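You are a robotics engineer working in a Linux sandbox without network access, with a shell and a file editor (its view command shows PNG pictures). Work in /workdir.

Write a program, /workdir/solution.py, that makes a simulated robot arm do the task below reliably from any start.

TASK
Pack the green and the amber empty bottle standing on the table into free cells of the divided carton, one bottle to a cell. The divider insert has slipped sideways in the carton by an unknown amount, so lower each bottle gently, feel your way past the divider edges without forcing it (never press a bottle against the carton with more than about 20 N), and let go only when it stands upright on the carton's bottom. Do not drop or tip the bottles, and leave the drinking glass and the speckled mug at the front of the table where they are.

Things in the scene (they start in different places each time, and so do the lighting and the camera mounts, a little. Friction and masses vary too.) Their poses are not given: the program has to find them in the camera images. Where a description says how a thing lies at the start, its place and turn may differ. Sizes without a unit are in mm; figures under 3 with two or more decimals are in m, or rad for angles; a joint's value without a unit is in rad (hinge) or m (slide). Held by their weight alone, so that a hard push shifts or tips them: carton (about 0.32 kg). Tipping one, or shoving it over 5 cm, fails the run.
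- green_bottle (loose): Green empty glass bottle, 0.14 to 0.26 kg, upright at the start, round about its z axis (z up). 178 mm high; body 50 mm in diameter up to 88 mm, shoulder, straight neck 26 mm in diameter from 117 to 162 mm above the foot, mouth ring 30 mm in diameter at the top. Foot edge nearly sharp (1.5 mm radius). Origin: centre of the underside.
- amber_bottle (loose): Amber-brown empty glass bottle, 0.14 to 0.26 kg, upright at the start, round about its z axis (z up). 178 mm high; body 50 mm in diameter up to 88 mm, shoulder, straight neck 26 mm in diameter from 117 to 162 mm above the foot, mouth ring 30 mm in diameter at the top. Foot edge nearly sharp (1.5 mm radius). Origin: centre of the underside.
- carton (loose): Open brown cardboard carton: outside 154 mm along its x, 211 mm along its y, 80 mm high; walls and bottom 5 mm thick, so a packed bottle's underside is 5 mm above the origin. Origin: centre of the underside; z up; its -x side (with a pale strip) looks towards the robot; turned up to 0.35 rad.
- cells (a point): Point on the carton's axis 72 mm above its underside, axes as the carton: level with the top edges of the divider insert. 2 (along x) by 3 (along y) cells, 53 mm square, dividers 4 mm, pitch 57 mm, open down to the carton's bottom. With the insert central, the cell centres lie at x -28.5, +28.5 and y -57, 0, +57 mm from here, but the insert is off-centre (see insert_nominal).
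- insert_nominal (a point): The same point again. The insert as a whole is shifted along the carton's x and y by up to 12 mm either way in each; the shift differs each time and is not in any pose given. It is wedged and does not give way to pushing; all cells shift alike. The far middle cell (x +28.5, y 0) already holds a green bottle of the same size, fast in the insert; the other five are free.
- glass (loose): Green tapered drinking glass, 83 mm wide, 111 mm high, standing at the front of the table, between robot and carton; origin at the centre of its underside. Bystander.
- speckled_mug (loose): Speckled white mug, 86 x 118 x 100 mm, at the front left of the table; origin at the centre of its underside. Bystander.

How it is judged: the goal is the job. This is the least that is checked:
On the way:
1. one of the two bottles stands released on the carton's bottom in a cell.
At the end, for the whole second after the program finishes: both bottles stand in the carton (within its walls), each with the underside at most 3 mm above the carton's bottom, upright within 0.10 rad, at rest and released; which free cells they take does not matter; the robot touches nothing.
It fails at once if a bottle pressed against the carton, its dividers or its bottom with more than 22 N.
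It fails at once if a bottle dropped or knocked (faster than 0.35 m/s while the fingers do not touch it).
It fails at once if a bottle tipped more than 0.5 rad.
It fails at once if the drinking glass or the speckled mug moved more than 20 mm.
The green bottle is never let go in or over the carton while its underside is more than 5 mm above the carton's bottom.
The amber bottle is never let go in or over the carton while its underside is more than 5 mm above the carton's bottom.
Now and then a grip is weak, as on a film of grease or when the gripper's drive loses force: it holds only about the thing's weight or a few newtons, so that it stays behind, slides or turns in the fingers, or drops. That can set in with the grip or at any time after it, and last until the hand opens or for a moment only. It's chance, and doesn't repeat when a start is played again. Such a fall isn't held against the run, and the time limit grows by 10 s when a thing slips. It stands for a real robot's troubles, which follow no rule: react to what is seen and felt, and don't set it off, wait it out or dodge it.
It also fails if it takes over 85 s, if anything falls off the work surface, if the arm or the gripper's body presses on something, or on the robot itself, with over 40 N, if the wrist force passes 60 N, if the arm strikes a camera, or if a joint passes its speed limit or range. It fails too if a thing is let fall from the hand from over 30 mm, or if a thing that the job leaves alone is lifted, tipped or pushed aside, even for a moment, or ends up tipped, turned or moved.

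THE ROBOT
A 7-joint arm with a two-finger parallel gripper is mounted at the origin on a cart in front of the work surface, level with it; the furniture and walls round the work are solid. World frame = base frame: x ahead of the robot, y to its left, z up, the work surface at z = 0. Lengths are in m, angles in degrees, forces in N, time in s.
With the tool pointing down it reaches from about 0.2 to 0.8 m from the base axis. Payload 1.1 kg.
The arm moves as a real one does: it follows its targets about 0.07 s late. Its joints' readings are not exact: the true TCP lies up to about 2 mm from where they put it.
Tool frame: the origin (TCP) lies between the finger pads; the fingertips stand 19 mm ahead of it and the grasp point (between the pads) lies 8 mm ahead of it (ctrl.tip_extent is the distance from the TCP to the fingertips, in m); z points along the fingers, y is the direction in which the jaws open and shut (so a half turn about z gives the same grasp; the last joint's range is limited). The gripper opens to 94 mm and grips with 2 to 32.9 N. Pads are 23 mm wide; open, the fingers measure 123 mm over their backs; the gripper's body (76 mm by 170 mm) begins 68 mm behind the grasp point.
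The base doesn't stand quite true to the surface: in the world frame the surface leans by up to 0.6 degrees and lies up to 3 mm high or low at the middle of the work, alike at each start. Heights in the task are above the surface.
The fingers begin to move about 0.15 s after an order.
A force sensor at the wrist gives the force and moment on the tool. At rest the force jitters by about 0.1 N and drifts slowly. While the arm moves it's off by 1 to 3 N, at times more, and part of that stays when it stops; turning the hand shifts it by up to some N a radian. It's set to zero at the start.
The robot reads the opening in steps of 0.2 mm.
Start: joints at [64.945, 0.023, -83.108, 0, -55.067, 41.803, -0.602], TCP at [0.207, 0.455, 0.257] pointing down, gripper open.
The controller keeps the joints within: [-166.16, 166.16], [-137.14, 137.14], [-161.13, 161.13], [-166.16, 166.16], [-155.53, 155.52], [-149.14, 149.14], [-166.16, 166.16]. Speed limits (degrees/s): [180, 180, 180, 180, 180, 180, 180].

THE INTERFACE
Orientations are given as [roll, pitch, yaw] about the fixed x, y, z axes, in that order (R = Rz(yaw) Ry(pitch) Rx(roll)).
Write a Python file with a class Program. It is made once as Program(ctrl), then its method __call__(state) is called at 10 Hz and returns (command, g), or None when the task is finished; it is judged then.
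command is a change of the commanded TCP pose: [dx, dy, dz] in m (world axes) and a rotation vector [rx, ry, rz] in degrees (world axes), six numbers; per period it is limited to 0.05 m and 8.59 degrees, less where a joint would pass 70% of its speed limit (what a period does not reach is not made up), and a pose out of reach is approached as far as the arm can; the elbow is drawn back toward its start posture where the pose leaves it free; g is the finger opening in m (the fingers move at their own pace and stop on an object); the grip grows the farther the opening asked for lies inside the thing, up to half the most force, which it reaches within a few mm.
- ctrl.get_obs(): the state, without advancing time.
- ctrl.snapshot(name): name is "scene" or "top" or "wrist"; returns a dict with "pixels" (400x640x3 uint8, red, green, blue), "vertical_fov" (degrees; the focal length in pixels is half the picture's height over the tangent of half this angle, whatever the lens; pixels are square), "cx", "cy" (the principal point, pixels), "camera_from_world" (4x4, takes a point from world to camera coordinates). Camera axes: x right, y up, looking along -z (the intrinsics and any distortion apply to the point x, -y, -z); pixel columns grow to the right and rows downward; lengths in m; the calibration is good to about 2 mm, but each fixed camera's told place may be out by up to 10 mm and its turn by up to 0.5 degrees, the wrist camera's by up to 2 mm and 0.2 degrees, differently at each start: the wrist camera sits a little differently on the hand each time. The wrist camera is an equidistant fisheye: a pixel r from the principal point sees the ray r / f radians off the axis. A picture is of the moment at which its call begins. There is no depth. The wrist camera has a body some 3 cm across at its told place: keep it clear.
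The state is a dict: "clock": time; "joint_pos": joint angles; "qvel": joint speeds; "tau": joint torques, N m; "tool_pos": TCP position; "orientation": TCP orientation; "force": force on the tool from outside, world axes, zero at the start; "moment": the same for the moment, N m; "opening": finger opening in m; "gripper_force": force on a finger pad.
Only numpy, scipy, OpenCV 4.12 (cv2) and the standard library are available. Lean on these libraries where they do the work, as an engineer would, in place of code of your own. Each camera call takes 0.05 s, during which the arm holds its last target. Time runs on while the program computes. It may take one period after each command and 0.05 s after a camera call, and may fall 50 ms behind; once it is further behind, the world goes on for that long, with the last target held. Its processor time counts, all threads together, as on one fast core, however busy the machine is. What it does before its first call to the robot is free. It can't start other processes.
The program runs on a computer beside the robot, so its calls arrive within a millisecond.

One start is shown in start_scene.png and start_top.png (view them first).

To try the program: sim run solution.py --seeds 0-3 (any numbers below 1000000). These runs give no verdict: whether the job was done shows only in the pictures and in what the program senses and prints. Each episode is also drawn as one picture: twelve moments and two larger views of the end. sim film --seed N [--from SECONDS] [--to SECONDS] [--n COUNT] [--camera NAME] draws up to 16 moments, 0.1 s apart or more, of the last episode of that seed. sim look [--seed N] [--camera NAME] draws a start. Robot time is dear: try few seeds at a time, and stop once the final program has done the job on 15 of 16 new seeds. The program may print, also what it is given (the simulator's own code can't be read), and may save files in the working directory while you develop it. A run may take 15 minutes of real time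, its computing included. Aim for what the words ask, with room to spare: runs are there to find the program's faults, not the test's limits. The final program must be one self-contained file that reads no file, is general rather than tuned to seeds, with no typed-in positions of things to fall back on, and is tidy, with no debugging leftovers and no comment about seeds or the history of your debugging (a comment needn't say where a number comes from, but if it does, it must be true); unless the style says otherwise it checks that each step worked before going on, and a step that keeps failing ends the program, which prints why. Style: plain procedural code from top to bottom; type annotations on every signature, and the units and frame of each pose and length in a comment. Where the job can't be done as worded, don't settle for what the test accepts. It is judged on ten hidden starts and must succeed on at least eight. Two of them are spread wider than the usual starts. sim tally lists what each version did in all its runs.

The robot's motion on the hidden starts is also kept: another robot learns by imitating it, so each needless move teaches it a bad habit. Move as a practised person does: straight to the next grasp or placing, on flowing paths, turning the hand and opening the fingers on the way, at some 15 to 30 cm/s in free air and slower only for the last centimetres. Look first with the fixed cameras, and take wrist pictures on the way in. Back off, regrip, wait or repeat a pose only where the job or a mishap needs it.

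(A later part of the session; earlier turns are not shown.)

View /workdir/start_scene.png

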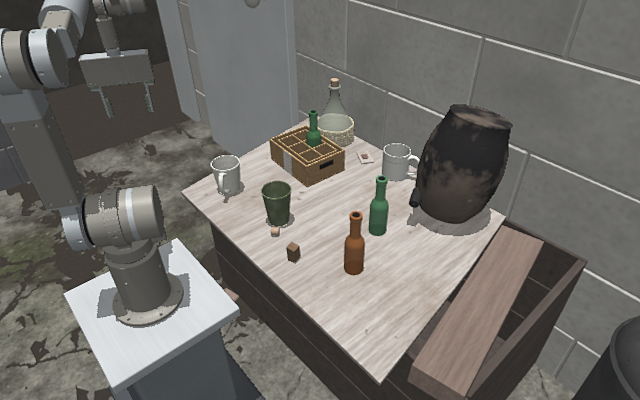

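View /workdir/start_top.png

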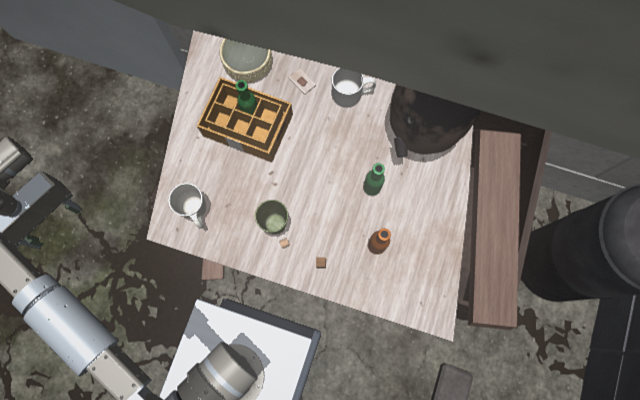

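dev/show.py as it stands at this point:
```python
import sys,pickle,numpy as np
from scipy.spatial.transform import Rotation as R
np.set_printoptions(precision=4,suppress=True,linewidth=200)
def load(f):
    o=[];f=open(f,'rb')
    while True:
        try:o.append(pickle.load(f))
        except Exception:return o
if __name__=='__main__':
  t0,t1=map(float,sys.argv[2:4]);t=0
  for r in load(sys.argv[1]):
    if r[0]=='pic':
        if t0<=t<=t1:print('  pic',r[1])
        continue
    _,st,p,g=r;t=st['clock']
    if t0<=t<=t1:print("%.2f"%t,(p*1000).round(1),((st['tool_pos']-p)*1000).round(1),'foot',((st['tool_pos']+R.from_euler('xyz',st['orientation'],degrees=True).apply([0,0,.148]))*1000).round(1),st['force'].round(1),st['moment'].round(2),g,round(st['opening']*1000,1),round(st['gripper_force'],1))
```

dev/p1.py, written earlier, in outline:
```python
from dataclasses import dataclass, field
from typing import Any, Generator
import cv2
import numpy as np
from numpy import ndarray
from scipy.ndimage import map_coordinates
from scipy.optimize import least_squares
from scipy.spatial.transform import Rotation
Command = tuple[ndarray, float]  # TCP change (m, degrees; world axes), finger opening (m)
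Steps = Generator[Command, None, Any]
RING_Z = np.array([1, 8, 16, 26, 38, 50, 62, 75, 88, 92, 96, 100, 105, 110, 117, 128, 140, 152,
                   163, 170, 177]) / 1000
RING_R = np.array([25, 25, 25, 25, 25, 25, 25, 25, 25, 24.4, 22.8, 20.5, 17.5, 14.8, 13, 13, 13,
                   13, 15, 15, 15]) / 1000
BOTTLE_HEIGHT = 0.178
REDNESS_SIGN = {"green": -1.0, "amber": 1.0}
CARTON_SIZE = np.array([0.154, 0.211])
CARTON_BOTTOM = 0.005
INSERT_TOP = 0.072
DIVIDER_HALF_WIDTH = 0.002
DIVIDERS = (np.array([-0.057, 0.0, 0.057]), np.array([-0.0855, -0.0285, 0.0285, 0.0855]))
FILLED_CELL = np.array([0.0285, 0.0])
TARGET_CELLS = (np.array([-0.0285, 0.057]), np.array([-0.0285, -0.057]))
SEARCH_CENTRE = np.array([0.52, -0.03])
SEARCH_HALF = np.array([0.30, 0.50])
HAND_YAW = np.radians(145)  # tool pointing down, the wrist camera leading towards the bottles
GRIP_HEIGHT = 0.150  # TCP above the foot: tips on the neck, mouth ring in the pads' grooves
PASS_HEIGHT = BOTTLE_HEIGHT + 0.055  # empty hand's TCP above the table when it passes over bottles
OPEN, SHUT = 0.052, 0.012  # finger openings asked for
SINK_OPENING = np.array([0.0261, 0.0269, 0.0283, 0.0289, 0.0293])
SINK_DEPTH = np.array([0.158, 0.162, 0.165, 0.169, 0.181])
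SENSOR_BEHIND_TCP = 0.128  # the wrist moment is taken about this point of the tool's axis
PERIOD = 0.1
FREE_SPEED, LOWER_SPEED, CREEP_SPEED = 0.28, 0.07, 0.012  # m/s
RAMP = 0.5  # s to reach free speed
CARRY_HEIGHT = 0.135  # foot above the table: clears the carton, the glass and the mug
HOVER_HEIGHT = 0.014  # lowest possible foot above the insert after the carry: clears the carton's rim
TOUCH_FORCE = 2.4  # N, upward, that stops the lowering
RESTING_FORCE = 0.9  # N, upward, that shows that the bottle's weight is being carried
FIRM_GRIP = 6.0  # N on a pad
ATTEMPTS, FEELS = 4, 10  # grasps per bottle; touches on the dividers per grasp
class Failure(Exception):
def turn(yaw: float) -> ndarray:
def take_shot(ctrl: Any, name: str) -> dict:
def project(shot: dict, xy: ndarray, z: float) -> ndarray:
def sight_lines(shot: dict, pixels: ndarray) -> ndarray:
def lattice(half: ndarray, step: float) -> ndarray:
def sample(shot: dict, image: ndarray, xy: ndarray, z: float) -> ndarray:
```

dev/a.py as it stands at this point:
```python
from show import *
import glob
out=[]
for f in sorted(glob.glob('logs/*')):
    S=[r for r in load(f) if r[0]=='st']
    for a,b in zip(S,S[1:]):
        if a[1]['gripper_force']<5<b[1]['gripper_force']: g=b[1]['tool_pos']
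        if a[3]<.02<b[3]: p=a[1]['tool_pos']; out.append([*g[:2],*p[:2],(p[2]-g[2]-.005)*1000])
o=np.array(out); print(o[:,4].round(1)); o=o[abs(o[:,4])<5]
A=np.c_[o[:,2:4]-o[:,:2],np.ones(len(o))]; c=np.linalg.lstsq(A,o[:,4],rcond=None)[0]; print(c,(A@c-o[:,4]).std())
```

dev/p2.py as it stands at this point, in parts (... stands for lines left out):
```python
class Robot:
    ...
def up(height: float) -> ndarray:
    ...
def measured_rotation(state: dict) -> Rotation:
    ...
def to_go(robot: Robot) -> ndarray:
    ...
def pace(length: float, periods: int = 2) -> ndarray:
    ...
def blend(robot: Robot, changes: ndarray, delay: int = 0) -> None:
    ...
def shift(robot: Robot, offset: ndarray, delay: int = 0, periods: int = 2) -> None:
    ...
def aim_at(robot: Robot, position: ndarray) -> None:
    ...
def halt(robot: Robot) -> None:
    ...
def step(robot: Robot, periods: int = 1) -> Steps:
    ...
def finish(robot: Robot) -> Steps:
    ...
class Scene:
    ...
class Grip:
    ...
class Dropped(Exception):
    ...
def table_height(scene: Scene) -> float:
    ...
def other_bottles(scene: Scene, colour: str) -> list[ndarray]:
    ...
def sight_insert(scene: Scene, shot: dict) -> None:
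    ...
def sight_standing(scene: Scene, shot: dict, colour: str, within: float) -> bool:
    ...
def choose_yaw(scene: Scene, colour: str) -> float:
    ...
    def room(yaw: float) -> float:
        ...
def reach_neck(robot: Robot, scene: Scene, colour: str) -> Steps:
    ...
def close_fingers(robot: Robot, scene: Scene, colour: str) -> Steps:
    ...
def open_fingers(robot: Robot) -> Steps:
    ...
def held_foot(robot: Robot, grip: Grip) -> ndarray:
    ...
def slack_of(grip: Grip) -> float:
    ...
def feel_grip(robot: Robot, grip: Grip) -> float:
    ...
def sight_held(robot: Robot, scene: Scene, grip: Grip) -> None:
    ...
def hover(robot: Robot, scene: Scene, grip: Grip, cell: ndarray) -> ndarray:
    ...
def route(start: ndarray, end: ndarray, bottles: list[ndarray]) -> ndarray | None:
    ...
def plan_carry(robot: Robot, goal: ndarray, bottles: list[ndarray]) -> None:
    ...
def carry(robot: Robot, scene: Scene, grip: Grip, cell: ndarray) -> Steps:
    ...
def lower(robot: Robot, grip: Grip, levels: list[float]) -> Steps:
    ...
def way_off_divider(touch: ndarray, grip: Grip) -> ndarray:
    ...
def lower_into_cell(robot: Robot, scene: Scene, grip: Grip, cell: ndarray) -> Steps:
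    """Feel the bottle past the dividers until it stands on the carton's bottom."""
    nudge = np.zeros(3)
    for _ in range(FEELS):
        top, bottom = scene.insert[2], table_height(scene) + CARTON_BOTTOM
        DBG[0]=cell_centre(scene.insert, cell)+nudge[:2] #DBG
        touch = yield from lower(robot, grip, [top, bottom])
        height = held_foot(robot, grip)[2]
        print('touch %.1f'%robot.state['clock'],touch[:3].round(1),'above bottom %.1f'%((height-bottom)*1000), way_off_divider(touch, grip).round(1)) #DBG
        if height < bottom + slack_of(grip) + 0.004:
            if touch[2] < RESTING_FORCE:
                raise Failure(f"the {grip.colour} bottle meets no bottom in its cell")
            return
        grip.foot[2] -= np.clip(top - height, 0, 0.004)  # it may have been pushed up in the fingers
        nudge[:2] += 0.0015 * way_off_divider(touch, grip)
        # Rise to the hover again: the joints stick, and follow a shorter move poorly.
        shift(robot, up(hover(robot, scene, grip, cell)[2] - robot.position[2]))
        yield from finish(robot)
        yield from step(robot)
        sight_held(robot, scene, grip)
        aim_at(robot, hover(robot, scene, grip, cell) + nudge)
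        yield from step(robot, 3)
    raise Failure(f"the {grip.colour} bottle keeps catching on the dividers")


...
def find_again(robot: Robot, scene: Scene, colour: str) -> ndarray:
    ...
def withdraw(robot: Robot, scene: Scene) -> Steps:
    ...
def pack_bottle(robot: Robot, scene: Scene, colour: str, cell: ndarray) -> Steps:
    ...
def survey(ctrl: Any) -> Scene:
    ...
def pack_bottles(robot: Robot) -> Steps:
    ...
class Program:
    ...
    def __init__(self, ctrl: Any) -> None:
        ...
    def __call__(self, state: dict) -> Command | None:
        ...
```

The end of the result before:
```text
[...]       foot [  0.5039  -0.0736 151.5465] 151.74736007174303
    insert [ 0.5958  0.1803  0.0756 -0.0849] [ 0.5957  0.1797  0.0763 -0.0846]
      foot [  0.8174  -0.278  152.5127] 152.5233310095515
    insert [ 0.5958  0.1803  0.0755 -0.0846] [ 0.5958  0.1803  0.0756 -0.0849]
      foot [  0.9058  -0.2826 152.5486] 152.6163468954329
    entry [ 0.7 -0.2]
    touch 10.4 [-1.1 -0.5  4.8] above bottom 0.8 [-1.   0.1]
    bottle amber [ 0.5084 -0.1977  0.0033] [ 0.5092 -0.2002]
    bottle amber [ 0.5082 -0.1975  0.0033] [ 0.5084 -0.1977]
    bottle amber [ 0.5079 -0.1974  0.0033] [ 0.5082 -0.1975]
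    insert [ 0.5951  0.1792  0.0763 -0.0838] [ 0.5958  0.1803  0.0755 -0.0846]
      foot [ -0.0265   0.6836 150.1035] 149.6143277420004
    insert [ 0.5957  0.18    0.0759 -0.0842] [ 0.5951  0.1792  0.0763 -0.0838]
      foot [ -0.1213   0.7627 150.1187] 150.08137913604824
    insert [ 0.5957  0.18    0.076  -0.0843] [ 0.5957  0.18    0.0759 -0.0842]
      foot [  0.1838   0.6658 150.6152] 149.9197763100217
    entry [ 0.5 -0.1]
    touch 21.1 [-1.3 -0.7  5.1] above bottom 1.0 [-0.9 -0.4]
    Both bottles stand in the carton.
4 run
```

```bash
cd /workdir; python3 dev/show.py logs/19150146297_2273.pkl 15.9 23.4 | awk 'NR<16||NR>62'
cat > dev/a.py <<'E'
from show import *
from p1 import *
ims=[]
for f,sl in (('logs/19150146169_2270.pkl',(-3,-1)),('logs/17859220922_1492.pkl',(-2,)),('logs/19150146297_2273.pkl',(-1,))):
  P=[r[2] for r in load(f) if r[0]=='pic']
  for k in sl:
    p=P[k]; t=cv2.GaussianBlur(bottle_tint(p,'amber'),(0,0),1.1)
    gx, gy = cv2.Sobel(t, -1, 1, 0, scale=1 / 8), cv2.Sobel(t, -1, 0, 1, scale=1 / 8)
    e = cv2.Canny((gx * 1e4).astype(np.int16), (gy * 1e4).astype(np.int16), 90, 160, L2gradient=True)
    a=cv2.convertScaleAbs(p['pixels'][...,::-1],alpha=1.5); b=cv2.applyColorMap(np.clip(t*700,0,255).astype('u1'),cv2.COLORMAP_JET); b[e>0]=0
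    r,g,bl=cv2.split(p['pixels'].astype('f4')); c=cv2.applyColorMap(np.clip(cv2.GaussianBlur((r-bl)/(r+bl+10),(0,0),1.1)*400,0,255).astype('u1'),cv2.COLORMAP_JET)
    ims.append(np.vstack([cv2.resize(x[140:250,290:410],None,fx=3,fy=3,interpolation=cv2.INTER_NEAREST) for x in (a,b,c)]))
cv2.imwrite('pics/a.png',np.hstack(ims))
E
python3 dev/a.py
```

View /workdir/pics/a.png

```text
15.99 [ 417.2 -377.3  151.6] [0.3 0.4 0.5] foot [ 417.7 -377.     4.1] [-0.1 -0.1 -1. ] [ 0.    0.02 -0.01] 0.012 25.5 16.4
16.09 [ 417.2 -377.3  154.3] [ 0.3  0.4 -2.2] foot [ 417.7 -377.     4.1] [-0.  -0.  -1.1] [ 0.01  0.02 -0.  ] 0.012 25.5 16.4
16.19 [ 417.2 -377.3  162.4] [ -0.5   1.2 -10. ] foot [ 416.4 -375.8    4.4] [ 0.3 -0.1 -3.5] [-0.01 -0.05  0.  ] 0.012 25.5 16.4
16.29 [ 417.2 -377.3  175.9] [ -2.1   2.6 -16.4] foot [ 413.9 -373.5   11.5] [-1.1  0.8 -3.9] [ 0.06  0.05 -0.  ] 0.012 25.5 16.4
16.39 [ 417.2 -377.3  194.8] [ -1.    1.6 -17.3] foot [ 415.4 -374.9   29.5] [-1.3 -1.3 -2.9] [0.01 0.   0.01] 0.012 25.5 16.4
16.49 [ 417.2 -377.3  219.1] [ -0.    0.7 -17.6] foot [ 417.  -376.3   53.5] [ 0.9 -2.1 -2.8] [0.02 0.01 0.01] 0.012 25.5 16.4
16.59 [ 417.2 -377.3  243.4] [  0.4   0.3 -16.3] foot [ 417.7 -377.    79.1] [ 1.8 -0.2 -3.5] [0.02 0.02 0.  ] 0.012 25.5 16.4
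16.69 [ 417.9 -374.7  262.3] [  0.4  -2.  -12. ] foot [ 418.7 -376.9  102.3] [ 0.3  0.5 -1.5] [-0.02  0.01  0.  ] 0.012 25.5 16.4
16.79 [ 420.  -366.8  275.8] [-0.4 -5.7 -8.2] foot [ 420.  -372.8  119.6] [-0.  -1.2 -1.6] [-0.05  0.01 -0.01] 0.012 25.5 16.4
16.89 [ 423.4 -353.7  283.9] [-1.7 -8.8 -4.7] foot [ 422.1 -362.7  131.2] [-0.6 -1.  -3.5] [-0.05  0.01 -0.  ] 0.012 25.5 16.4
16.99 [ 428.2 -335.3  286.6] [ -1.6 -12.7   1.6] foot [ 427.4 -348.5  140.2] [ 0.3  0.6 -3.1] [-0.05  0.02  0.  ] 0.012 25.5 16.4
17.09 [ 434.4 -311.6  286.6] [ -2.1 -16.    5.8] foot [ 433.4 -328.4  144.4] [-0.9  0.2 -3.3] [-0.    0.05  0.01] 0.012 25.5 16.4
17.19 [ 441.3 -285.4  286.6] [ -2.9 -17.4   5.5] foot [ 439.4 -303.4  144.1] [-0.3  0.1 -3.2] [-0.08  0.09 -0.  ] 0.012 25.5 16.1
17.29 [ 448.2 -259.1  286.6] [ -3.  -17.    5.3] foot [ 446.1 -276.6  143.9] [-0.2 -1.3 -3.2] [0.03 0.05 0.02] 0.012 25.5 16.4
17.39 [ 455.1 -232.8  286.6] [ -2.9 -16.9   5.4] foot [ 453.2 -250.1  144. ] [-1.4 -0.1 -4.3] [0.02 0.01 0.01] 0.012 25.5 16.4
22.04 [554.9 144.9 167.3] [ 0.1 -0.2  1.4] foot [555.1 144.3  20.7] [ 0.1  0.  -2.5] [ 0.07  0.   -0.  ] 0.012 25.5 16.4
22.14 [554.9 144.9 166.1] [ 0.4 -0.2  1.5] foot [555.5 144.3  19.6] [ 0.6 -0.3 -2.9] [0.03 0.   0.01] 0.012 25.5 16.4
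22.24 [554.9 144.9 164.9] [ 0.5 -0.2  1.8] foot [555.7 144.4  18.6] [ 0.4  0.3 -3. ] [0.02 0.01 0.  ] 0.012 25.5 16.4
22.34 [554.9 144.9 163.7] [ 0.5 -0.2  1.8] foot [555.7 144.4  17.5] [ 0.3 -0.1 -3. ] [0.02 0.01 0.01] 0.012 25.5 16.4
22.44 [554.9 144.9 162.5] [ 0.4 -0.2  1.7] foot [555.6 144.4  16.2] [ 0.2 -0.3 -2.5] [0.02 0.   0.01] 0.012 25.5 16.4
22.54 [554.9 144.9 161.3] [ 0.4 -0.2  1.6] foot [555.6 144.4  14.9] [ 0.3  0.1 -2.6] [0.03 0.01 0.  ] 0.012 25.5 16.4
22.64 [554.9 144.9 160.1] [ 0.7 -0.1  2.3] foot [556.  144.5  14.4] [-0.6 -0.2  1.9] [-0.04  0.22 -0.  ] 0.012 25.5 16.4
22.74 [554.9 144.9 160.1] [ 0.8 -0.1  2.3] foot [556.2 144.5  14.4] [-0.8 -0.5  2.4] [-0.14  0.32 -0.01] 0.012 25.5 16.4
22.84 [554.9 144.9 160.1] [ 0.8 -0.1  2.3] foot [556.2 144.5  14.4] [-1.3 -0.1  6.3] [-0.09  0.39 -0.01] 0.012 25.5 16.4
22.94 [554.9 144.9 160.1] [ 0.8 -0.1  2.3] foot [556.2 144.5  14.3] [-1.3 -0.1  6.2] [-0.08  0.38 -0.  ] 0.052 25.5 16.4
23.04 [554.9 144.9 160.1] [ 1.2 -0.   1.8] foot [556.7 144.6  13.9] [ 0.4 -0.3 -0.2] [ 0.02 -0.    0.01] 0.052 30.1 0.0
23.14 [554.9 144.9 160.1] [ 0.6 -0.1  0.6] foot [555.9 144.5  12.7] [ 0.3 -0.1 -0.2] [ 0.03  0.01 -0.  ] 0.052 46.5 0.0
23.24 [554.9 144.9 162.4] [ 0.6 -0.2 -1.9] foot [555.8 144.4  12.5] [ 0.3 -0.4 -0.3] [0.03 0.02 0.01] 0.052 51.3 0.0
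23.34 [554.9 144.9 169.4] [-0.6 -0.4 -8.7] foot [554.  144.   12.7] [ 0.1  0.3 -0.6] [0.01 0.05 0.  ] 0.052 51.9 0.0
```

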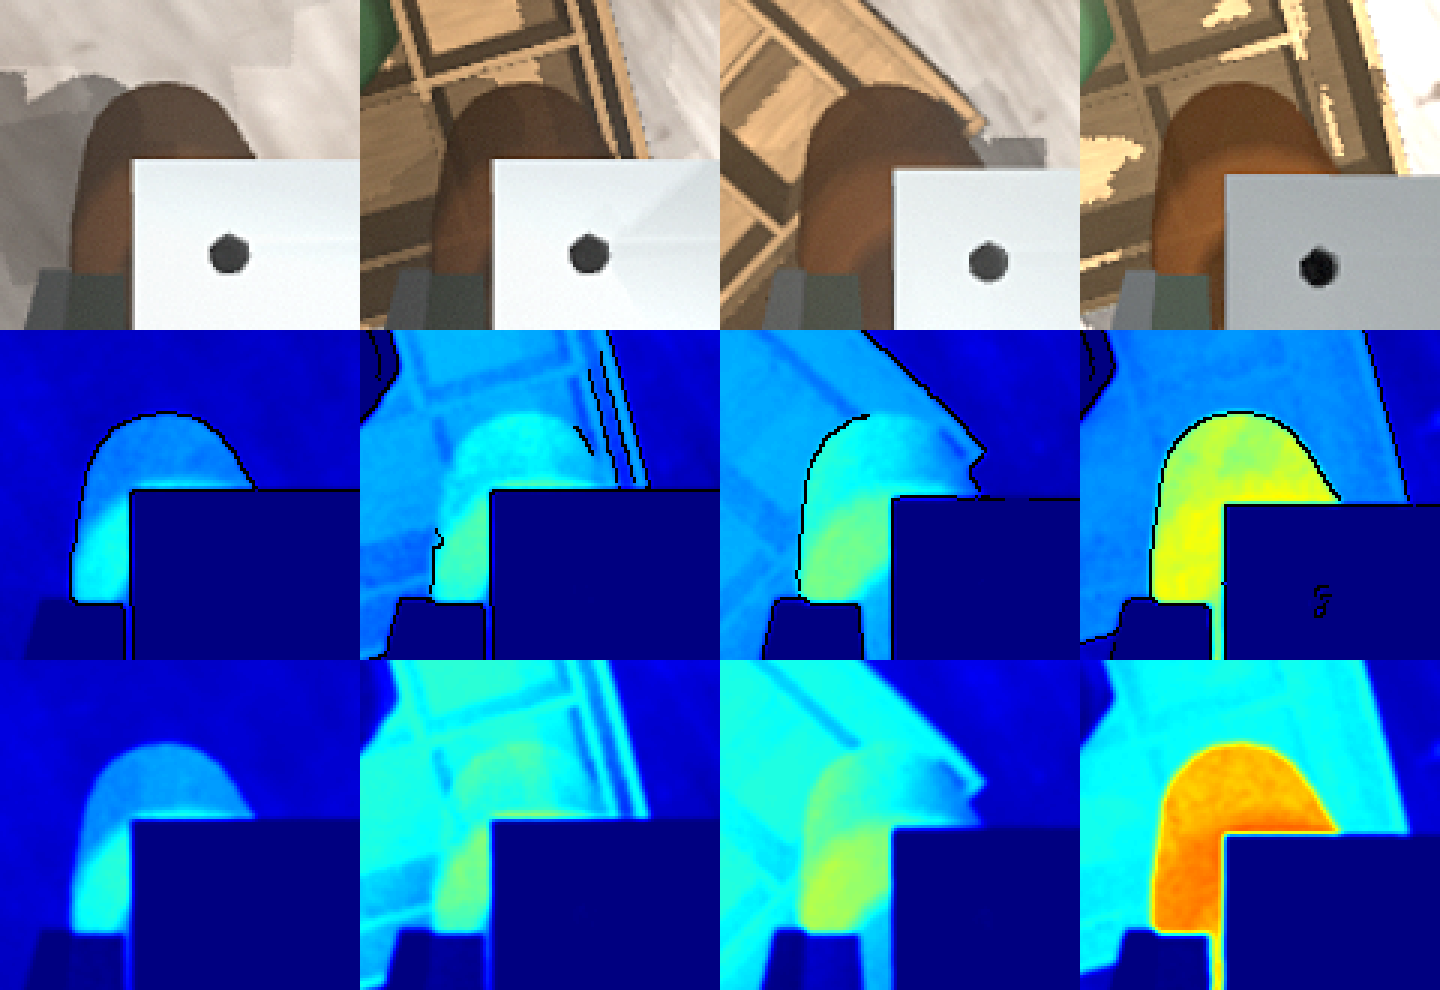

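```bash
cd /workdir; sed -i 's/astype(np.int16), 90, 160/astype(np.int16), 50, 90/' dev/p1.py; sed -i 's/if height < bottom + slack_of(grip) + 0.004:/if height < bottom + slack_of(grip) + 0.007:/' dev/p2.py
cat > dev/a.py <<'E'
from show import *
from p1 import *
import glob,time
def S(s,f=True): return dict(s,focal=200/np.tan(np.radians(s['vertical_fov']/2)),fisheye=f)
T=[]
for f in sorted(glob.glob('logs/*')):
    L=load(f); top=S([r[2] for r in L if r[0]=='pic'][0],False); I=match_insert(top,find_carton(top)); 
    B={c:find_bottle(top,c,I) for c in REDNESS_SIGN}; order=sorted(B,key=lambda c:np.linalg.norm(B[c]-I[:2]))
    k=-1; held=False; res=[[],[]]; err=[]
    for r in L:
        if r[0]=='st':
            st=r[1]; h=st['gripper_force']>5
            if h and not held: k+=1; err.append(((B[order[k]]-st['tool_pos'][:2])*1000).round())
            held=h
        elif held and len(res[k])<3:
            Rm=R.from_euler('xyz',st['orientation'],degrees=True)
            g=st['tool_pos']+Rm.apply([0,0,.148 if f<'logs/18' else .151]); t=time.process_time()
            b=fit_bottle(S(r[2]),order[k],g,.012,st['tool_pos'],.007); T.append(time.process_time()-t)
            res[k].append(np.full(3,np.nan) if b is None else Rm.inv().apply(b-st['tool_pos'])*1000)
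    print(f[-12:],*err,[ (order[i][0],np.ptp(r,axis=0).round(1).tolist()) for i,r in enumerate(res) if r])
print(np.max(T),np.mean(T))
E
OMP_NUM_THREADS=1 python3 dev/a.py
cat > dev/fault.py <<'E'

_W=Program
class Program(_W):
    n=0; k=-1; was=False; done=0
    def __call__(s,st):
        shut=s.robot.opening==SHUT and st['gripper_force']>5
        if shut and not s.was and s.n==0: s.n=1; s.done+=1; s.z0=st['tool_pos'][2]
        s.was=shut; g=None; st=dict(st)
        if s.n:
            s.n+=1; mode=MODES[s.done-1] if s.done<=len(MODES) else ''
            if mode=='behind' and s.n<9: g=.036; st['opening']=.0255; st['gripper_force']=16
            if mode=='wide' and s.n<7: g=.033
            if mode=='weak' and s.n>5: st['gripper_force']=2
            if mode=='cell' and s.n>30 and st['tool_pos'][2]<s.z0+.022 and s.k<0: s.k=8
            if s.k>0: s.k-=1; g=.04; st['opening']=.0255 if s.k>5 else .015
            if s.robot.opening==OPEN: s.n=0
        r=_W.__call__(s,st)
        return r if r is None or g is None or s.robot.opening==OPEN else (r[0],g)
E
for m in "'behind','weak','','cell'" "'wide','','behind'"; do cat dev/p1.py dev/p2.py dev/wrap.py dev/fault.py > dev/run.py; echo "MODES=[$m]" >> dev/run.py; sim run dev/run.py --seeds 24 >out.txt; grep -v -e printed -e '^    insert' -e '  foot' out.txt | sed 's/(forces.*limit)//' | cut -c1-170; done
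```

```text
966_1347.pkl [ 5. -2.] [ 5. -3.] [('a', [0.3, 0.1, 0.9]), ('g', [0.0, 0.1, 0.0])]
029_1354.pkl [ 1. -9.] [  0. -10.] [('g', [0.2, 0.1, 0.0]), ('a', [0.0, 0.1, 0.0])]
735_1351.pkl [-8. 10.] [-9. 10.] [('a', [0.1, 0.2, 0.2]), ('g', [0.3, 0.1, 1.1])]
758_1355.pkl [10.  2.] [9. 1.] [('a', [0.1, 0.2, 0.0]), ('g', [0.1, 0.1, 0.0])]
994_1458.pkl [-4. -0.] [('a', [0.1, 0.1, 0.0])]
681_1454.pkl [-11.   0.] [('a', [0.4, 0.1, 0.0])]
369_1461.pkl [-1. -3.] [ 0. -3.] [('g', [0.1, 0.2, 0.3]), ('a', [0.2, 0.1, 0.5])]
182_1460.pkl [ 2. -1.] [('g', [0.3, 0.0, 0.0])]
462_1489.pkl [-0. -6.] [-1. -6.] [('g', [0.1, 0.2, 0.0]), ('a', [3.2, 0.3, 0.2])]
922_1492.pkl [9. 3.] [9. 4.] [('g', [0.0, 0.1, 0.1]), ('a', [0.2, 0.1, 0.0])]
419_1706.pkl [ 2. -1.] [('g', [3.6, 0.1, 2.5])]
670_1704.pkl [-4.  0.] [('a', [0.7, 0.5, 0.0])]
704_1710.pkl [-1.  2.] [-3.  2.] [('g', [0.1, 0.1, 0.9]), ('a', [0.3, 0.3, 1.6])]
681_1700.pkl [-11.   0.] [-14.   3.] [('a', [0.1, 0.1, 0.0]), ('g', [0.1, 0.0, 0.0])]
825_1909.pkl [-4.  0.] [-4.  1.] [('a', [3.0, 0.5, 0.8]), ('g', [0.1, 0.1, 0.3])]
240_1907.pkl [-11.   0.] [-14.   2.] [('a', [0.2, 0.1, 0.0]), ('g', [0.1, 0.0, 0.0])]
885_1914.pkl [ 2. -1.] [ 2. -1.] [('g', [0.2, 0.0, 0.0]), ('a', [0.9, 1.3, 1.4])]
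034_1916.pkl [-11.   1.] [-11.   1.] [('a', [0.1, 0.1, 0.0]), ('g', [0.1, 0.0, 0.0])]
879_1997.pkl [-1.  6.] [-2.  5.] [('g', [0.1, 0.0, 0.0]), ('a', [0.1, 0.0, 0.0])]
893_2000.pkl [-2. 11.] [-1. 10.] [('g', [0.2, 0.0, 0.0]), ('a', [0.4, 0.3, 0.0])]
853_2004.pkl [-1. 13.] [('g', [0.2, 0.1, 1.0])]
874_2002.pkl [8. 5.] [8. 6.] [('g', [2.5, 0.1, 0.9]), ('a', [0.2, 0.4, 0.4])]
480_2033.pkl [-5. -9.] [ -5. -10.] [('g', [1.1, 0.3, 0.0]), ('a', [0.1, 0.2, 0.0])]
900_2041.pkl [-13.   5.] [-13.   6.] [('g', [0.1, 0.1, 0.0]), ('a', [0.1, 0.1, 0.0])]
628_2047.pkl [ 5. 18.] [ 6. 13.] [('g', [0.4, 0.2, 2.5]), ('a', [0.2, 0.1, 0.6])]
259_2044.pkl [1. 8.] [3. 9.] [('g', [0.1, 0.0, 0.0]), ('a', [0.3, 0.1, 0.0])]
873_2066.pkl [ -2. -11.] [ -2. -12.] [('a', [0.2, 0.1, 0.1]), ('g', [0.2, 0.1, 0.0])]
986_2069.pkl [8. 8.] [8. 7.] [('g', [0.1, 0.1, 0.0]), ('a', [0.3, 0.1, 1.7])]
232_2082.pkl [-2. -6.] [-3. -4.] [('g', [0.2, 0.1, 0.0]), ('a', [0.4, 0.1, 0.0])]
813_2090.pkl [ 2. -7.] [-0. -8.] [('g', [0.3, 0.1, 0.0]), ('a', [0.1, 0.1, 0.0])]
169_2270.pkl [-2.  4.] [-2.  3.] [('g', [0.2, 0.2, 0.7]), ('a', [0.6, 0.4, 0.7])]
297_2273.pkl [ 5. 11.] [ 5. 11.] [('g', [0.1, 0.2, 0.0]), ('a', [0.3, 0.1, 1.9])]
316_2275.pkl [-1. -2.] [ 1. -3.] [('g', [0.3, 0.2, 0.8]), ('a', [0.2, 0.1, 0.0])]
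723_2276.pkl [11.  2.] [9. 1.] [('a', [0.2, 0.2, 0.0]), ('g', [0.2, 0.1, 0.7])]
0.09428769399999992 0.06290758881182783
seed 24: ran (30.22 s, 0.17 s of it while the program computed)
  peaks : {'wrist_N': 8.08, 'joint_speed': 0.24}
    /workdir/logs/19318660209_2412.pkl
    bottle green [ 0.4799 -0.166   0.0002] [ 0.4674 -0.1531]
    bottle green [ 0.48   -0.1656  0.0019] [ 0.4799 -0.166 ]
    bottle green [ 0.4802 -0.1656  0.0019] [ 0.48   -0.1656]
    sunk 4.975 Grip(colour='green', foot=array([0.    , 0.    , 0.1505]), deepest=np.float64(0.181))
    The green bottle slipped out of the fingers.
    bottle green [ 0.4808 -0.1639  0.0019] [ 0.4808 -0.1639]
    bottle green [ 0.4808 -0.1639  0.0019] [ 0.4808 -0.1639]
    bottle green [ 0.4809 -0.1639  0.0019] [ 0.4808 -0.1639]
    The grip on the green bottle is poor; gripping again.
    bottle green [ 0.4824 -0.1625  0.0023] [ 0.4809 -0.1639]
    bottle green [ 0.4825 -0.1624  0.0023] [ 0.4824 -0.1625]
    bottle green [ 0.4826 -0.1626  0.0023] [ 0.4825 -0.1624]
    entry [0.4 0. ]
    touch 18.5 [-2.  -0.2  5.7] above bottom 0.6 [-0.3  1. ]
    bottle amber [ 0.4795 -0.2705  0.0009] [ 0.4799 -0.2703]
    bottle amber [ 0.4791 -0.2701  0.0009] [ 0.4795 -0.2705]
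    bottle amber [ 0.4792 -0.27    0.0009] [ 0.4791 -0.2701]
    entry [0.4 0. ]
    The amber bottle slipped out of the fingers.
    Both bottles stand in the carton.
seed 24 drawn, picture: /workdir/pics/film_51_24.png
1 run
seed 24: ran (29.65 s, 0.15 s of it while the program computed)
  peaks : {'wrist_N': 11.46, 'joint_speed': 0.24}
    /workdir/logs/19405883339_2435.pkl
    bottle green [ 0.4799 -0.166   0.0002] [ 0.4674 -0.1531]
    bottle green [ 0.48   -0.1656  0.002 ] [ 0.4799 -0.166 ]
    bottle green [ 0.4802 -0.1656  0.002 ] [ 0.48   -0.1656]
    sunk 4.45 Grip(colour='green', foot=array([0.    , 0.    , 0.1505]), deepest=np.float64(0.181))
    The grip on the green bottle is poor; gripping again.
    bottle green [ 0.4831 -0.164   0.0024] [ 0.4802 -0.1656]
    bottle green [ 0.4833 -0.164   0.0024] [ 0.4831 -0.164 ]
    bottle green [ 0.4831 -0.164   0.0024] [ 0.4833 -0.164 ]
    entry [ 0.5 -0.3]
    touch 14.1 [-2.5 -1.2  6.3] above bottom 0.7 [-0.9 -0.5]
    bottle amber [ 0.4795 -0.2705  0.0009] [ 0.4799 -0.2703]
    bottle amber [ 0.4793 -0.2703  0.0009] [ 0.4795 -0.2705]
    bottle amber [ 0.4793 -0.27    0.0009] [ 0.4793 -0.2703]
    sunk 18.7 Grip(colour='amber', foot=array([0.    , 0.    , 0.1504]), deepest=np.float64(0.181))
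    The amber bottle slipped out of the fingers.
    bottle amber [ 0.4797 -0.2687  0.0009] [ 0.4797 -0.2687]
    bottle amber [ 0.4797 -0.2687  0.0009] [ 0.4797 -0.2687]
    bottle amber [ 0.4799 -0.2687  0.0009] [ 0.4797 -0.2687]
    entry [0.4 0.2]
    touch 27.2 [-0.8  0.1  4.9] above bottom 5.1 [0.6 0.8]
    Both bottles stand in the carton.
seed 24 drawn, picture: /workdir/pics/film_52_24.png
1 run
```

View /workdir/pics/film_51_24.png

```bash
cd /workdir; python3 dev/show.py logs/19405883339_2435.pkl 4 8.2; python3 dev/show.py logs/19405883339_2435.pkl 20.5 27.5 | awk 'NR<18||NR>62'
```

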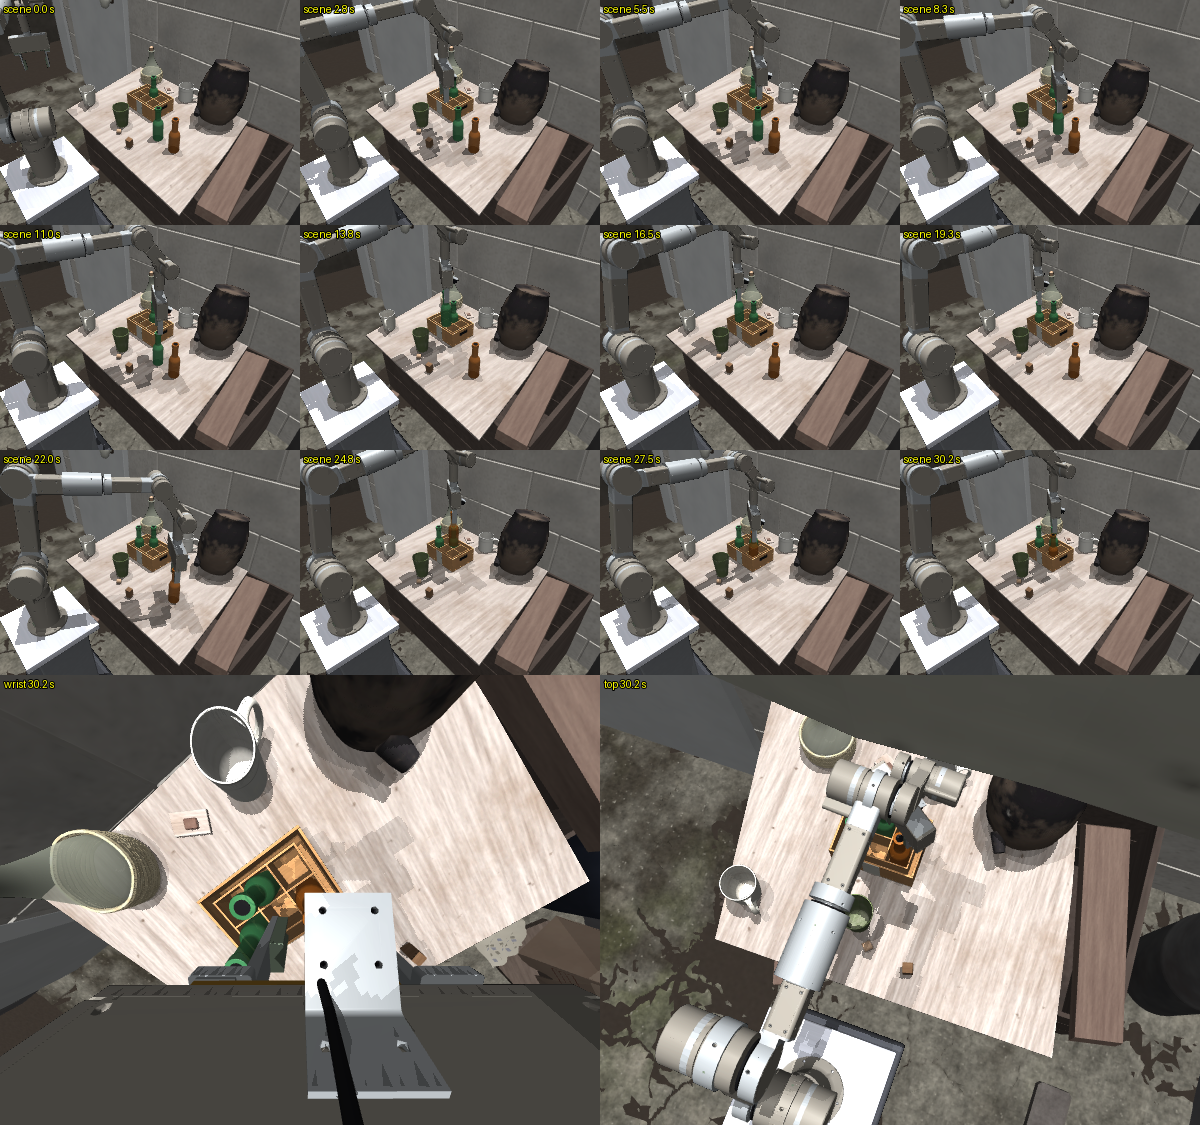

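```text
4.05 [ 480.2 -165.6  152.2] [0.2 0.3 0.5] foot [ 480.6 -165.4    4.8] [ 0.3  0.5 -0.2] [ 0.02 -0.    0.02] 0.012 47.5 0.0
4.15 [ 480.2 -165.6  152.2] [0.1 0.3 0.6] foot [ 480.5 -165.4    4.8] [-0.6 -0.2  0.4] [-0.07  0.08 -0.  ] 0.012 29.9 0.1
4.25 [ 480.2 -165.6  152.2] [0.  0.1 0.5] foot [ 480.4 -165.7    4.7] [ 0.5  0.4 -1.8] [ 0.03 -0.02  0.01] 0.012 25.7 16.1
4.35 [ 480.2 -165.6  152.2] [0.  0.1 0.5] foot [ 480.4 -165.7    4.7] [-0.1  0.2 -1.6] [0.02 0.02 0.  ] 0.012 25.7 16.1
4.45 [ 480.2 -165.6  154.9] [ 0.1  0.1 -2.1] foot [ 480.5 -165.7    4.8] [0.4 0.1 0.2] [-0.01 -0.01  0.  ] 0.012 29.5 0.0
4.55 [ 480.2 -165.6  159. ] [-0.7  0.4 -6.2] foot [ 479.2 -165.2    4.8] [-0.   0.2  0.1] [ 0.02  0.01 -0.  ] 0.012 32.7 0.0
4.65 [ 480.2 -165.6  161.7] [-1.1  0.5 -6.8] foot [ 478.4 -165.     6.8] [-1.   1.  -0.2] [0.02 0.   0.02] 0.012 32.9 0.0
4.75 [ 480.2 -165.6  160.5] [-0.4  0.2 -2.5] foot [ 479.4 -165.3   10. ] [-0.   0.3  0.2] [0.01 0.01 0.  ] 0.012 33.1 0.0
4.85 [ 480.2 -165.6  159.3] [-0.2  0.2 -0.5] foot [ 479.8 -165.5   10.7] [0.  0.3 0.1] [0.01 0.   0.02] 0.012 33.1 0.0
4.95 [ 480.2 -165.6  158.1] [-0.2  0.2  0.8] foot [ 479.8 -165.5   10.9] [0.1 0.4 0.3] [0.   0.01 0.01] 0.012 28.5 0.0
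5.05 [ 480.2 -165.6  156.9] [0.2 0.  2. ] foot [ 480.5 -165.7   10.9] [-0.1  0.8 -0.5] [0.05 0.05 0.02] 0.012 25.7 15.6
5.15 [ 480.2 -165.6  155.7] [ 0.7 -0.2  3.2] foot [ 481.3 -166.    10.9] [-0.3  0.6 -0.1] [0.06 0.13 0.01] 0.012 25.7 15.4
5.25 [ 480.2 -165.6  154.5] [ 1.3 -0.4  4.5] foot [ 482.1 -166.3   10.9] [-0.4  1.   0.3] [0.07 0.19 0.01] 0.012 25.7 15.2
5.35 [ 480.2 -165.6  153.3] [ 1.7 -0.5  5.6] foot [ 482.8 -166.5   10.8] [0.2 0.9 9.9] [ 0.06  0.29 -0.01] 0.012 25.7 15.3
5.45 [ 480.2 -165.6  153.3] [ 1.7 -0.5  5.5] foot [ 482.9 -166.6   10.8] [-0.7  1.1 11.2] [ 0.08  0.37 -0.02] 0.012 25.7 15.4
5.55 [ 480.2 -165.6  153.3] [ 1.7 -0.5  5.6] foot [ 482.9 -166.6   10.8] [-0.8  1.  11.3] [ 0.08  0.38 -0.02] 0.012 25.7 15.4
5.65 [ 480.2 -165.6  153.3] [ 1.7 -0.5  5.5] foot [ 482.8 -166.6   10.8] [-0.7  1.  11.3] [ 0.08  0.39 -0.02] 0.052 25.7 15.4
5.75 [ 480.2 -165.6  153.3] [ 1.6 -0.5  4.7] foot [ 482.7 -166.5   10. ] [ 0.1 -0.1  0.5] [ 0.01 -0.    0.01] 0.052 30.1 0.0
5.85 [ 480.2 -165.6  153.3] [0.2 0.  3. ] foot [ 480.8 -165.8    8.3] [ 0.   1.2 -0.4] [0.03 0.03 0.02] 0.052 46.7 0.0
  pic wrist
6.00 [ 481.6 -164.8  155.8] [-1.1 -0.8 -0.1] foot [ 481.1 -165.9    7.8] [ 0.   0.2 -0.3] [0.02 0.02 0.01] 0.052 51.7 0.0
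  pic wrist
6.15 [ 483.2 -164.   163.5] [-3.5 -1.1 -6.5] foot [ 479.4 -165.2    9. ] [-0.7 -0.5 -1. ] [0.02 0.04 0.01] 0.052 52.1 0.0
  pic wrist
6.30 [ 483.2 -164.   176.3] [-0.4 -0.6 -9.8] foot [ 482.7 -164.7   18.5] [ 0.5  0.5 -0.5] [ 0.02 -0.    0.01] 0.052 52.1 0.0
6.40 [ 483.1 -164.   194.3] [ -1.    0.1 -14.9] foot [ 481.4 -163.7   31.4] [0.3 0.4 0. ] [0.01 0.01 0.01] 0.052 52.1 0.0
6.50 [ 483.1 -164.   212.2] [  0.2   0.  -12.6] foot [ 483.1 -164.    51.6] [-0.4  0.5  0.8] [0.01 0.01 0.01] 0.052 52.1 0.0
6.60 [ 483.1 -164.   225. ] [ 1.2 -0.1 -6.8] foot [ 484.8 -164.4   70.2] [ 1.6 -0.3 -0.3] [ 0.02 -0.    0.02] 0.052 52.1 0.0
6.70 [ 483.1 -164.   230.1] [ 1.4 -0.1 -0.9] foot [ 485.3 -164.5   81.2] [0.6 0.9 0.5] [0.02 0.01 0.02] 0.052 52.1 0.0
6.80 [ 483.1 -164.   224.9] [1.2 0.  6.3] foot [ 485.  -164.3   83.2] [-0.2  0.4 -1. ] [0.02 0.03 0.01] 0.052 52.1 0.0
6.90 [ 483.1 -164.   211.9] [ 1.6 -0.1 15.2] foot [ 486.  -164.7   79.1] [1.5 0.2 0.1] [ 0.03  0.   -0.  ] 0.052 52.1 0.0
7.00 [ 483.1 -164.   193.7] [ 1.3 -0.  19. ] foot [ 485.9 -164.7   64.7] [-0.7  1.6  1. ] [ 0.01  0.02 -0.01] 0.052 52.1 0.0
7.10 [ 483.1 -164.   175.6] [ 0.5  0.3 16.3] foot [ 484.6 -164.2   43.9] [-0.1  1.4  1.2] [0.01 0.03 0.01] 0.052 52.1 0.0
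7.20 [ 483.1 -164.   162.6] [-0.6  0.6  9.9] foot [ 482.7 -163.5   24.5] [ 0.9 -0.1 -0.1] [0.02 0.02 0.01] 0.052 52.1 0.0
7.30 [ 483.1 -164.   154.8] [-0.8  0.7  5.2] foot [ 482.3 -163.4   12.1] [ 0.9  0.4 -1. ] [0.02 0.02 0.02] 0.052 52.1 0.0
7.40 [ 483.1 -164.   152.2] [-0.5  0.6  1.9] foot [ 482.6 -163.5    6.1] [ 0.2  0.1 -0.6] [0.02 0.02 0.02] 0.052 52.1 0.0
7.50 [ 483.1 -164.   152.2] [0.  0.4 0.7] foot [ 483.3 -163.7    4.9] [ 0.   0.3 -0.3] [0.02 0.02 0.02] 0.012 52.1 0.0
7.60 [ 483.1 -164.   152.2] [0.1 0.4 0.7] foot [ 483.4 -163.8    5. ] [-0.   0.2 -0.1] [ 0.01 -0.    0.01] 0.012 47.5 0.0
7.70 [ 483.1 -164.   152.2] [0.1 0.4 0.7] foot [ 483.4 -163.8    5. ] [-0.7 -0.6  0.2] [-0.07  0.09 -0.  ] 0.012 29.9 0.1
7.80 [ 483.1 -164.   152.2] [0.1 0.2 0.7] foot [ 483.3 -164.     4.9] [ 0.1  0.8 -2. ] [ 0.03 -0.01  0.02] 0.012 25.7 16.2
7.90 [ 483.1 -164.   152.2] [0.  0.3 0.7] foot [ 483.3 -164.     4.9] [-0.1  0.5 -2.1] [0.03 0.03 0.01] 0.012 25.7 16.2
8.00 [ 483.1 -164.   154.9] [ 0.   0.2 -2. ] foot [ 483.3 -164.     4.9] [ 0.3  0.4 -1.9] [ 0.01 -0.    0.02] 0.012 25.7 16.2
8.10 [ 483.1 -164.   163. ] [-1.1  0.7 -9.7] foot [ 481.5 -163.4    5.3] [ 0.7  0.8 -2.7] [0.04 0.04 0.03] 0.012 25.7 16.2
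8.20 [ 483.1 -164.   176.5] [ -2.5   1.1 -15.9] foot [ 479.1 -162.5   12.7] [ 0.7 -0.7 -3.6] [0.03 0.05 0.01] 0.012 25.7 16.2
20.50 [ 479.9 -268.7  174.4] [ 0.9  1.6 13.1] foot [ 481.3 -267.5   39.6] [-1.1 -0.7 -0.4] [0.01 0.01 0.01] 0.052 52.1 0.0
20.60 [ 479.9 -268.7  161.5] [0.1 2.  8. ] foot [ 479.9 -266.8   21.5] [-1.4 -0.1 -1.1] [0.03 0.02 0.01] 0.052 52.1 0.0
20.70 [ 479.9 -268.7  153.7] [0.  2.  4.2] foot [ 479.7 -266.7    9.9] [ 0.9  0.9 -0.2] [0.02 0.02 0.02] 0.052 52.1 0.0
20.80 [ 479.9 -268.7  151.1] [0.3 1.9 1.4] foot [ 480.1 -266.9    4.5] [ 0.2  0.3 -0.3] [0.02 0.02 0.01] 0.052 52.1 0.0
20.90 [ 479.9 -268.7  151.1] [0.4 1.1 0.5] foot [ 480.5 -267.8    3.6] [ 0.2 -0.2 -0.1] [0.   0.01 0.01] 0.012 52.1 0.0
21.00 [ 479.9 -268.7  151.1] [0.2 0.6 0.5] foot [ 480.3 -268.3    3.5] [ 0.4 -0.1  0.3] [0.01 0.01 0.02] 0.012 47.5 0.0
21.10 [ 479.9 -268.7  151.1] [0.1 0.3 0.5] foot [ 480.2 -268.6    3.6] [-0.6 -0.9  0.1] [-0.08  0.1   0.02] 0.012 29.9 0.0
21.20 [ 479.9 -268.7  151.1] [0.2 0.5 0.4] foot [ 480.3 -268.3    3.5] [ 0.3  0.2 -1.5] [ 0.01 -0.01  0.02] 0.012 25.7 16.3
21.30 [ 479.9 -268.7  151.1] [0.2 0.5 0.4] foot [ 480.2 -268.3    3.5] [ 0.2  0.4 -2. ] [0.03 0.03 0.01] 0.012 25.7 16.3
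21.40 [ 479.9 -268.7  153.8] [ 0.2  0.5 -2.3] foot [ 480.3 -268.3    3.5] [ 0.3  0.2 -1.6] [0.02 0.   0.01] 0.012 25.7 16.3
21.50 [ 479.9 -268.7  161.9] [-0.8  1.1 -9.9] foot [ 478.6 -267.3    4. ] [ 0.7  0.2 -2. ] [0.01 0.   0.02] 0.012 25.7 16.3
21.60 [ 479.9 -268.7  175.4] [ -2.    1.8 -15.8] foot [ 476.6 -266.2   11.6] [ 1.1  0.5 -2.3] [0.06 0.04 0.04] 0.012 25.5 16.4
21.70 [ 479.9 -268.7  194.3] [ -1.    1.2 -16.7] foot [ 478.  -267.    29.6] [-0.8 -0.3 -2.7] [0.03 0.01 0.02] 0.012 25.5 16.4
21.80 [ 479.9 -268.7  218.6] [  0.    0.6 -17.3] foot [ 479.6 -267.9   53.3] [ 1.1  1.  -1.6] [0.03 0.   0.02] 0.012 25.5 16.4
21.90 [ 479.9 -268.7  242.9] [  0.5   0.3 -16.2] foot [ 480.5 -268.4   78.7] [-0.4  0.2 -1.5] [0.01 0.   0.  ] 0.012 25.5 16.4
22.00 [ 480.9 -266.4  261.8] [ -0.   -2.3 -11.7] foot [ 481.3 -268.9  102.1] [-0.1  0.7 -0.1] [ 0.01 -0.01  0.01] 0.012 25.5 16.5
22.10 [ 483.9 -259.3  275.3] [-2.8 -8.5 -7.9] foot [ 481.7 -268.   119.4] [ 0.4 -1.9 -2.1] [-0.04  0.01  0.03] 0.012 25.5 16.5
26.55 [590.7 -13.1 165.9] [0.2 0.  1.4] foot [591.1 -13.4  19.4] [ 0.2  0.5 -1.5] [0.01 0.   0.01] 0.012 25.5 16.4
26.65 [590.7 -13.1 164.7] [0.3 0.  1.8] foot [591.2 -13.4  18.5] [-0.1  0.7 -1.2] [0.02 0.04 0.01] 0.012 25.5 16.4
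26.75 [590.7 -13.1 163.5] [0.3 0.  1.8] foot [591.2 -13.4  17.3] [ 0.8  0.5 -1.3] [0.   0.03 0.01] 0.012 25.5 16.4
26.85 [590.7 -13.1 162.3] [0.3 0.  1.7] foot [591.2 -13.4  16. ] [ 0.4  0.6 -1.4] [0.01 0.03 0.01] 0.012 25.5 16.4
26.95 [590.7 -13.1 161.1] [0.2 0.  1.6] foot [591.2 -13.4  14.8] [ 0.4  0.7 -1.1] [0.02 0.01 0.  ] 0.012 25.5 16.4
27.05 [590.7 -13.1 159.9] [0.2 0.  1.7] foot [591.1 -13.4  13.6] [-0.7  0.8  3.3] [0.1  0.17 0.02] 0.012 25.5 16.4
27.15 [590.7 -13.1 159.9] [ 0.4 -0.   1.7] foot [591.5 -13.4  13.6] [-0.7  0.4  3.4] [-0.01  0.26  0.  ] 0.012 25.5 16.3
27.25 [590.7 -13.1 159.9] [ 0.5 -0.   1.7] foot [591.6 -13.4  13.6] [-0.9  0.4  3.6] [-0.03  0.33  0.01] 0.012 25.5 16.3
27.35 [590.7 -13.1 159.9] [ 0.6 -0.   1.7] foot [591.7 -13.4  13.6] [-1.2  0.3  4. ] [-0.05  0.37  0.  ] 0.052 25.5 16.3
27.45 [590.7 -13.1 159.9] [ 0.9 -0.   1.4] foot [592.2 -13.4  13.3] [-0.   0.4 -0.2] [0.02 0.01 0.01] 0.052 30.1 0.0
```

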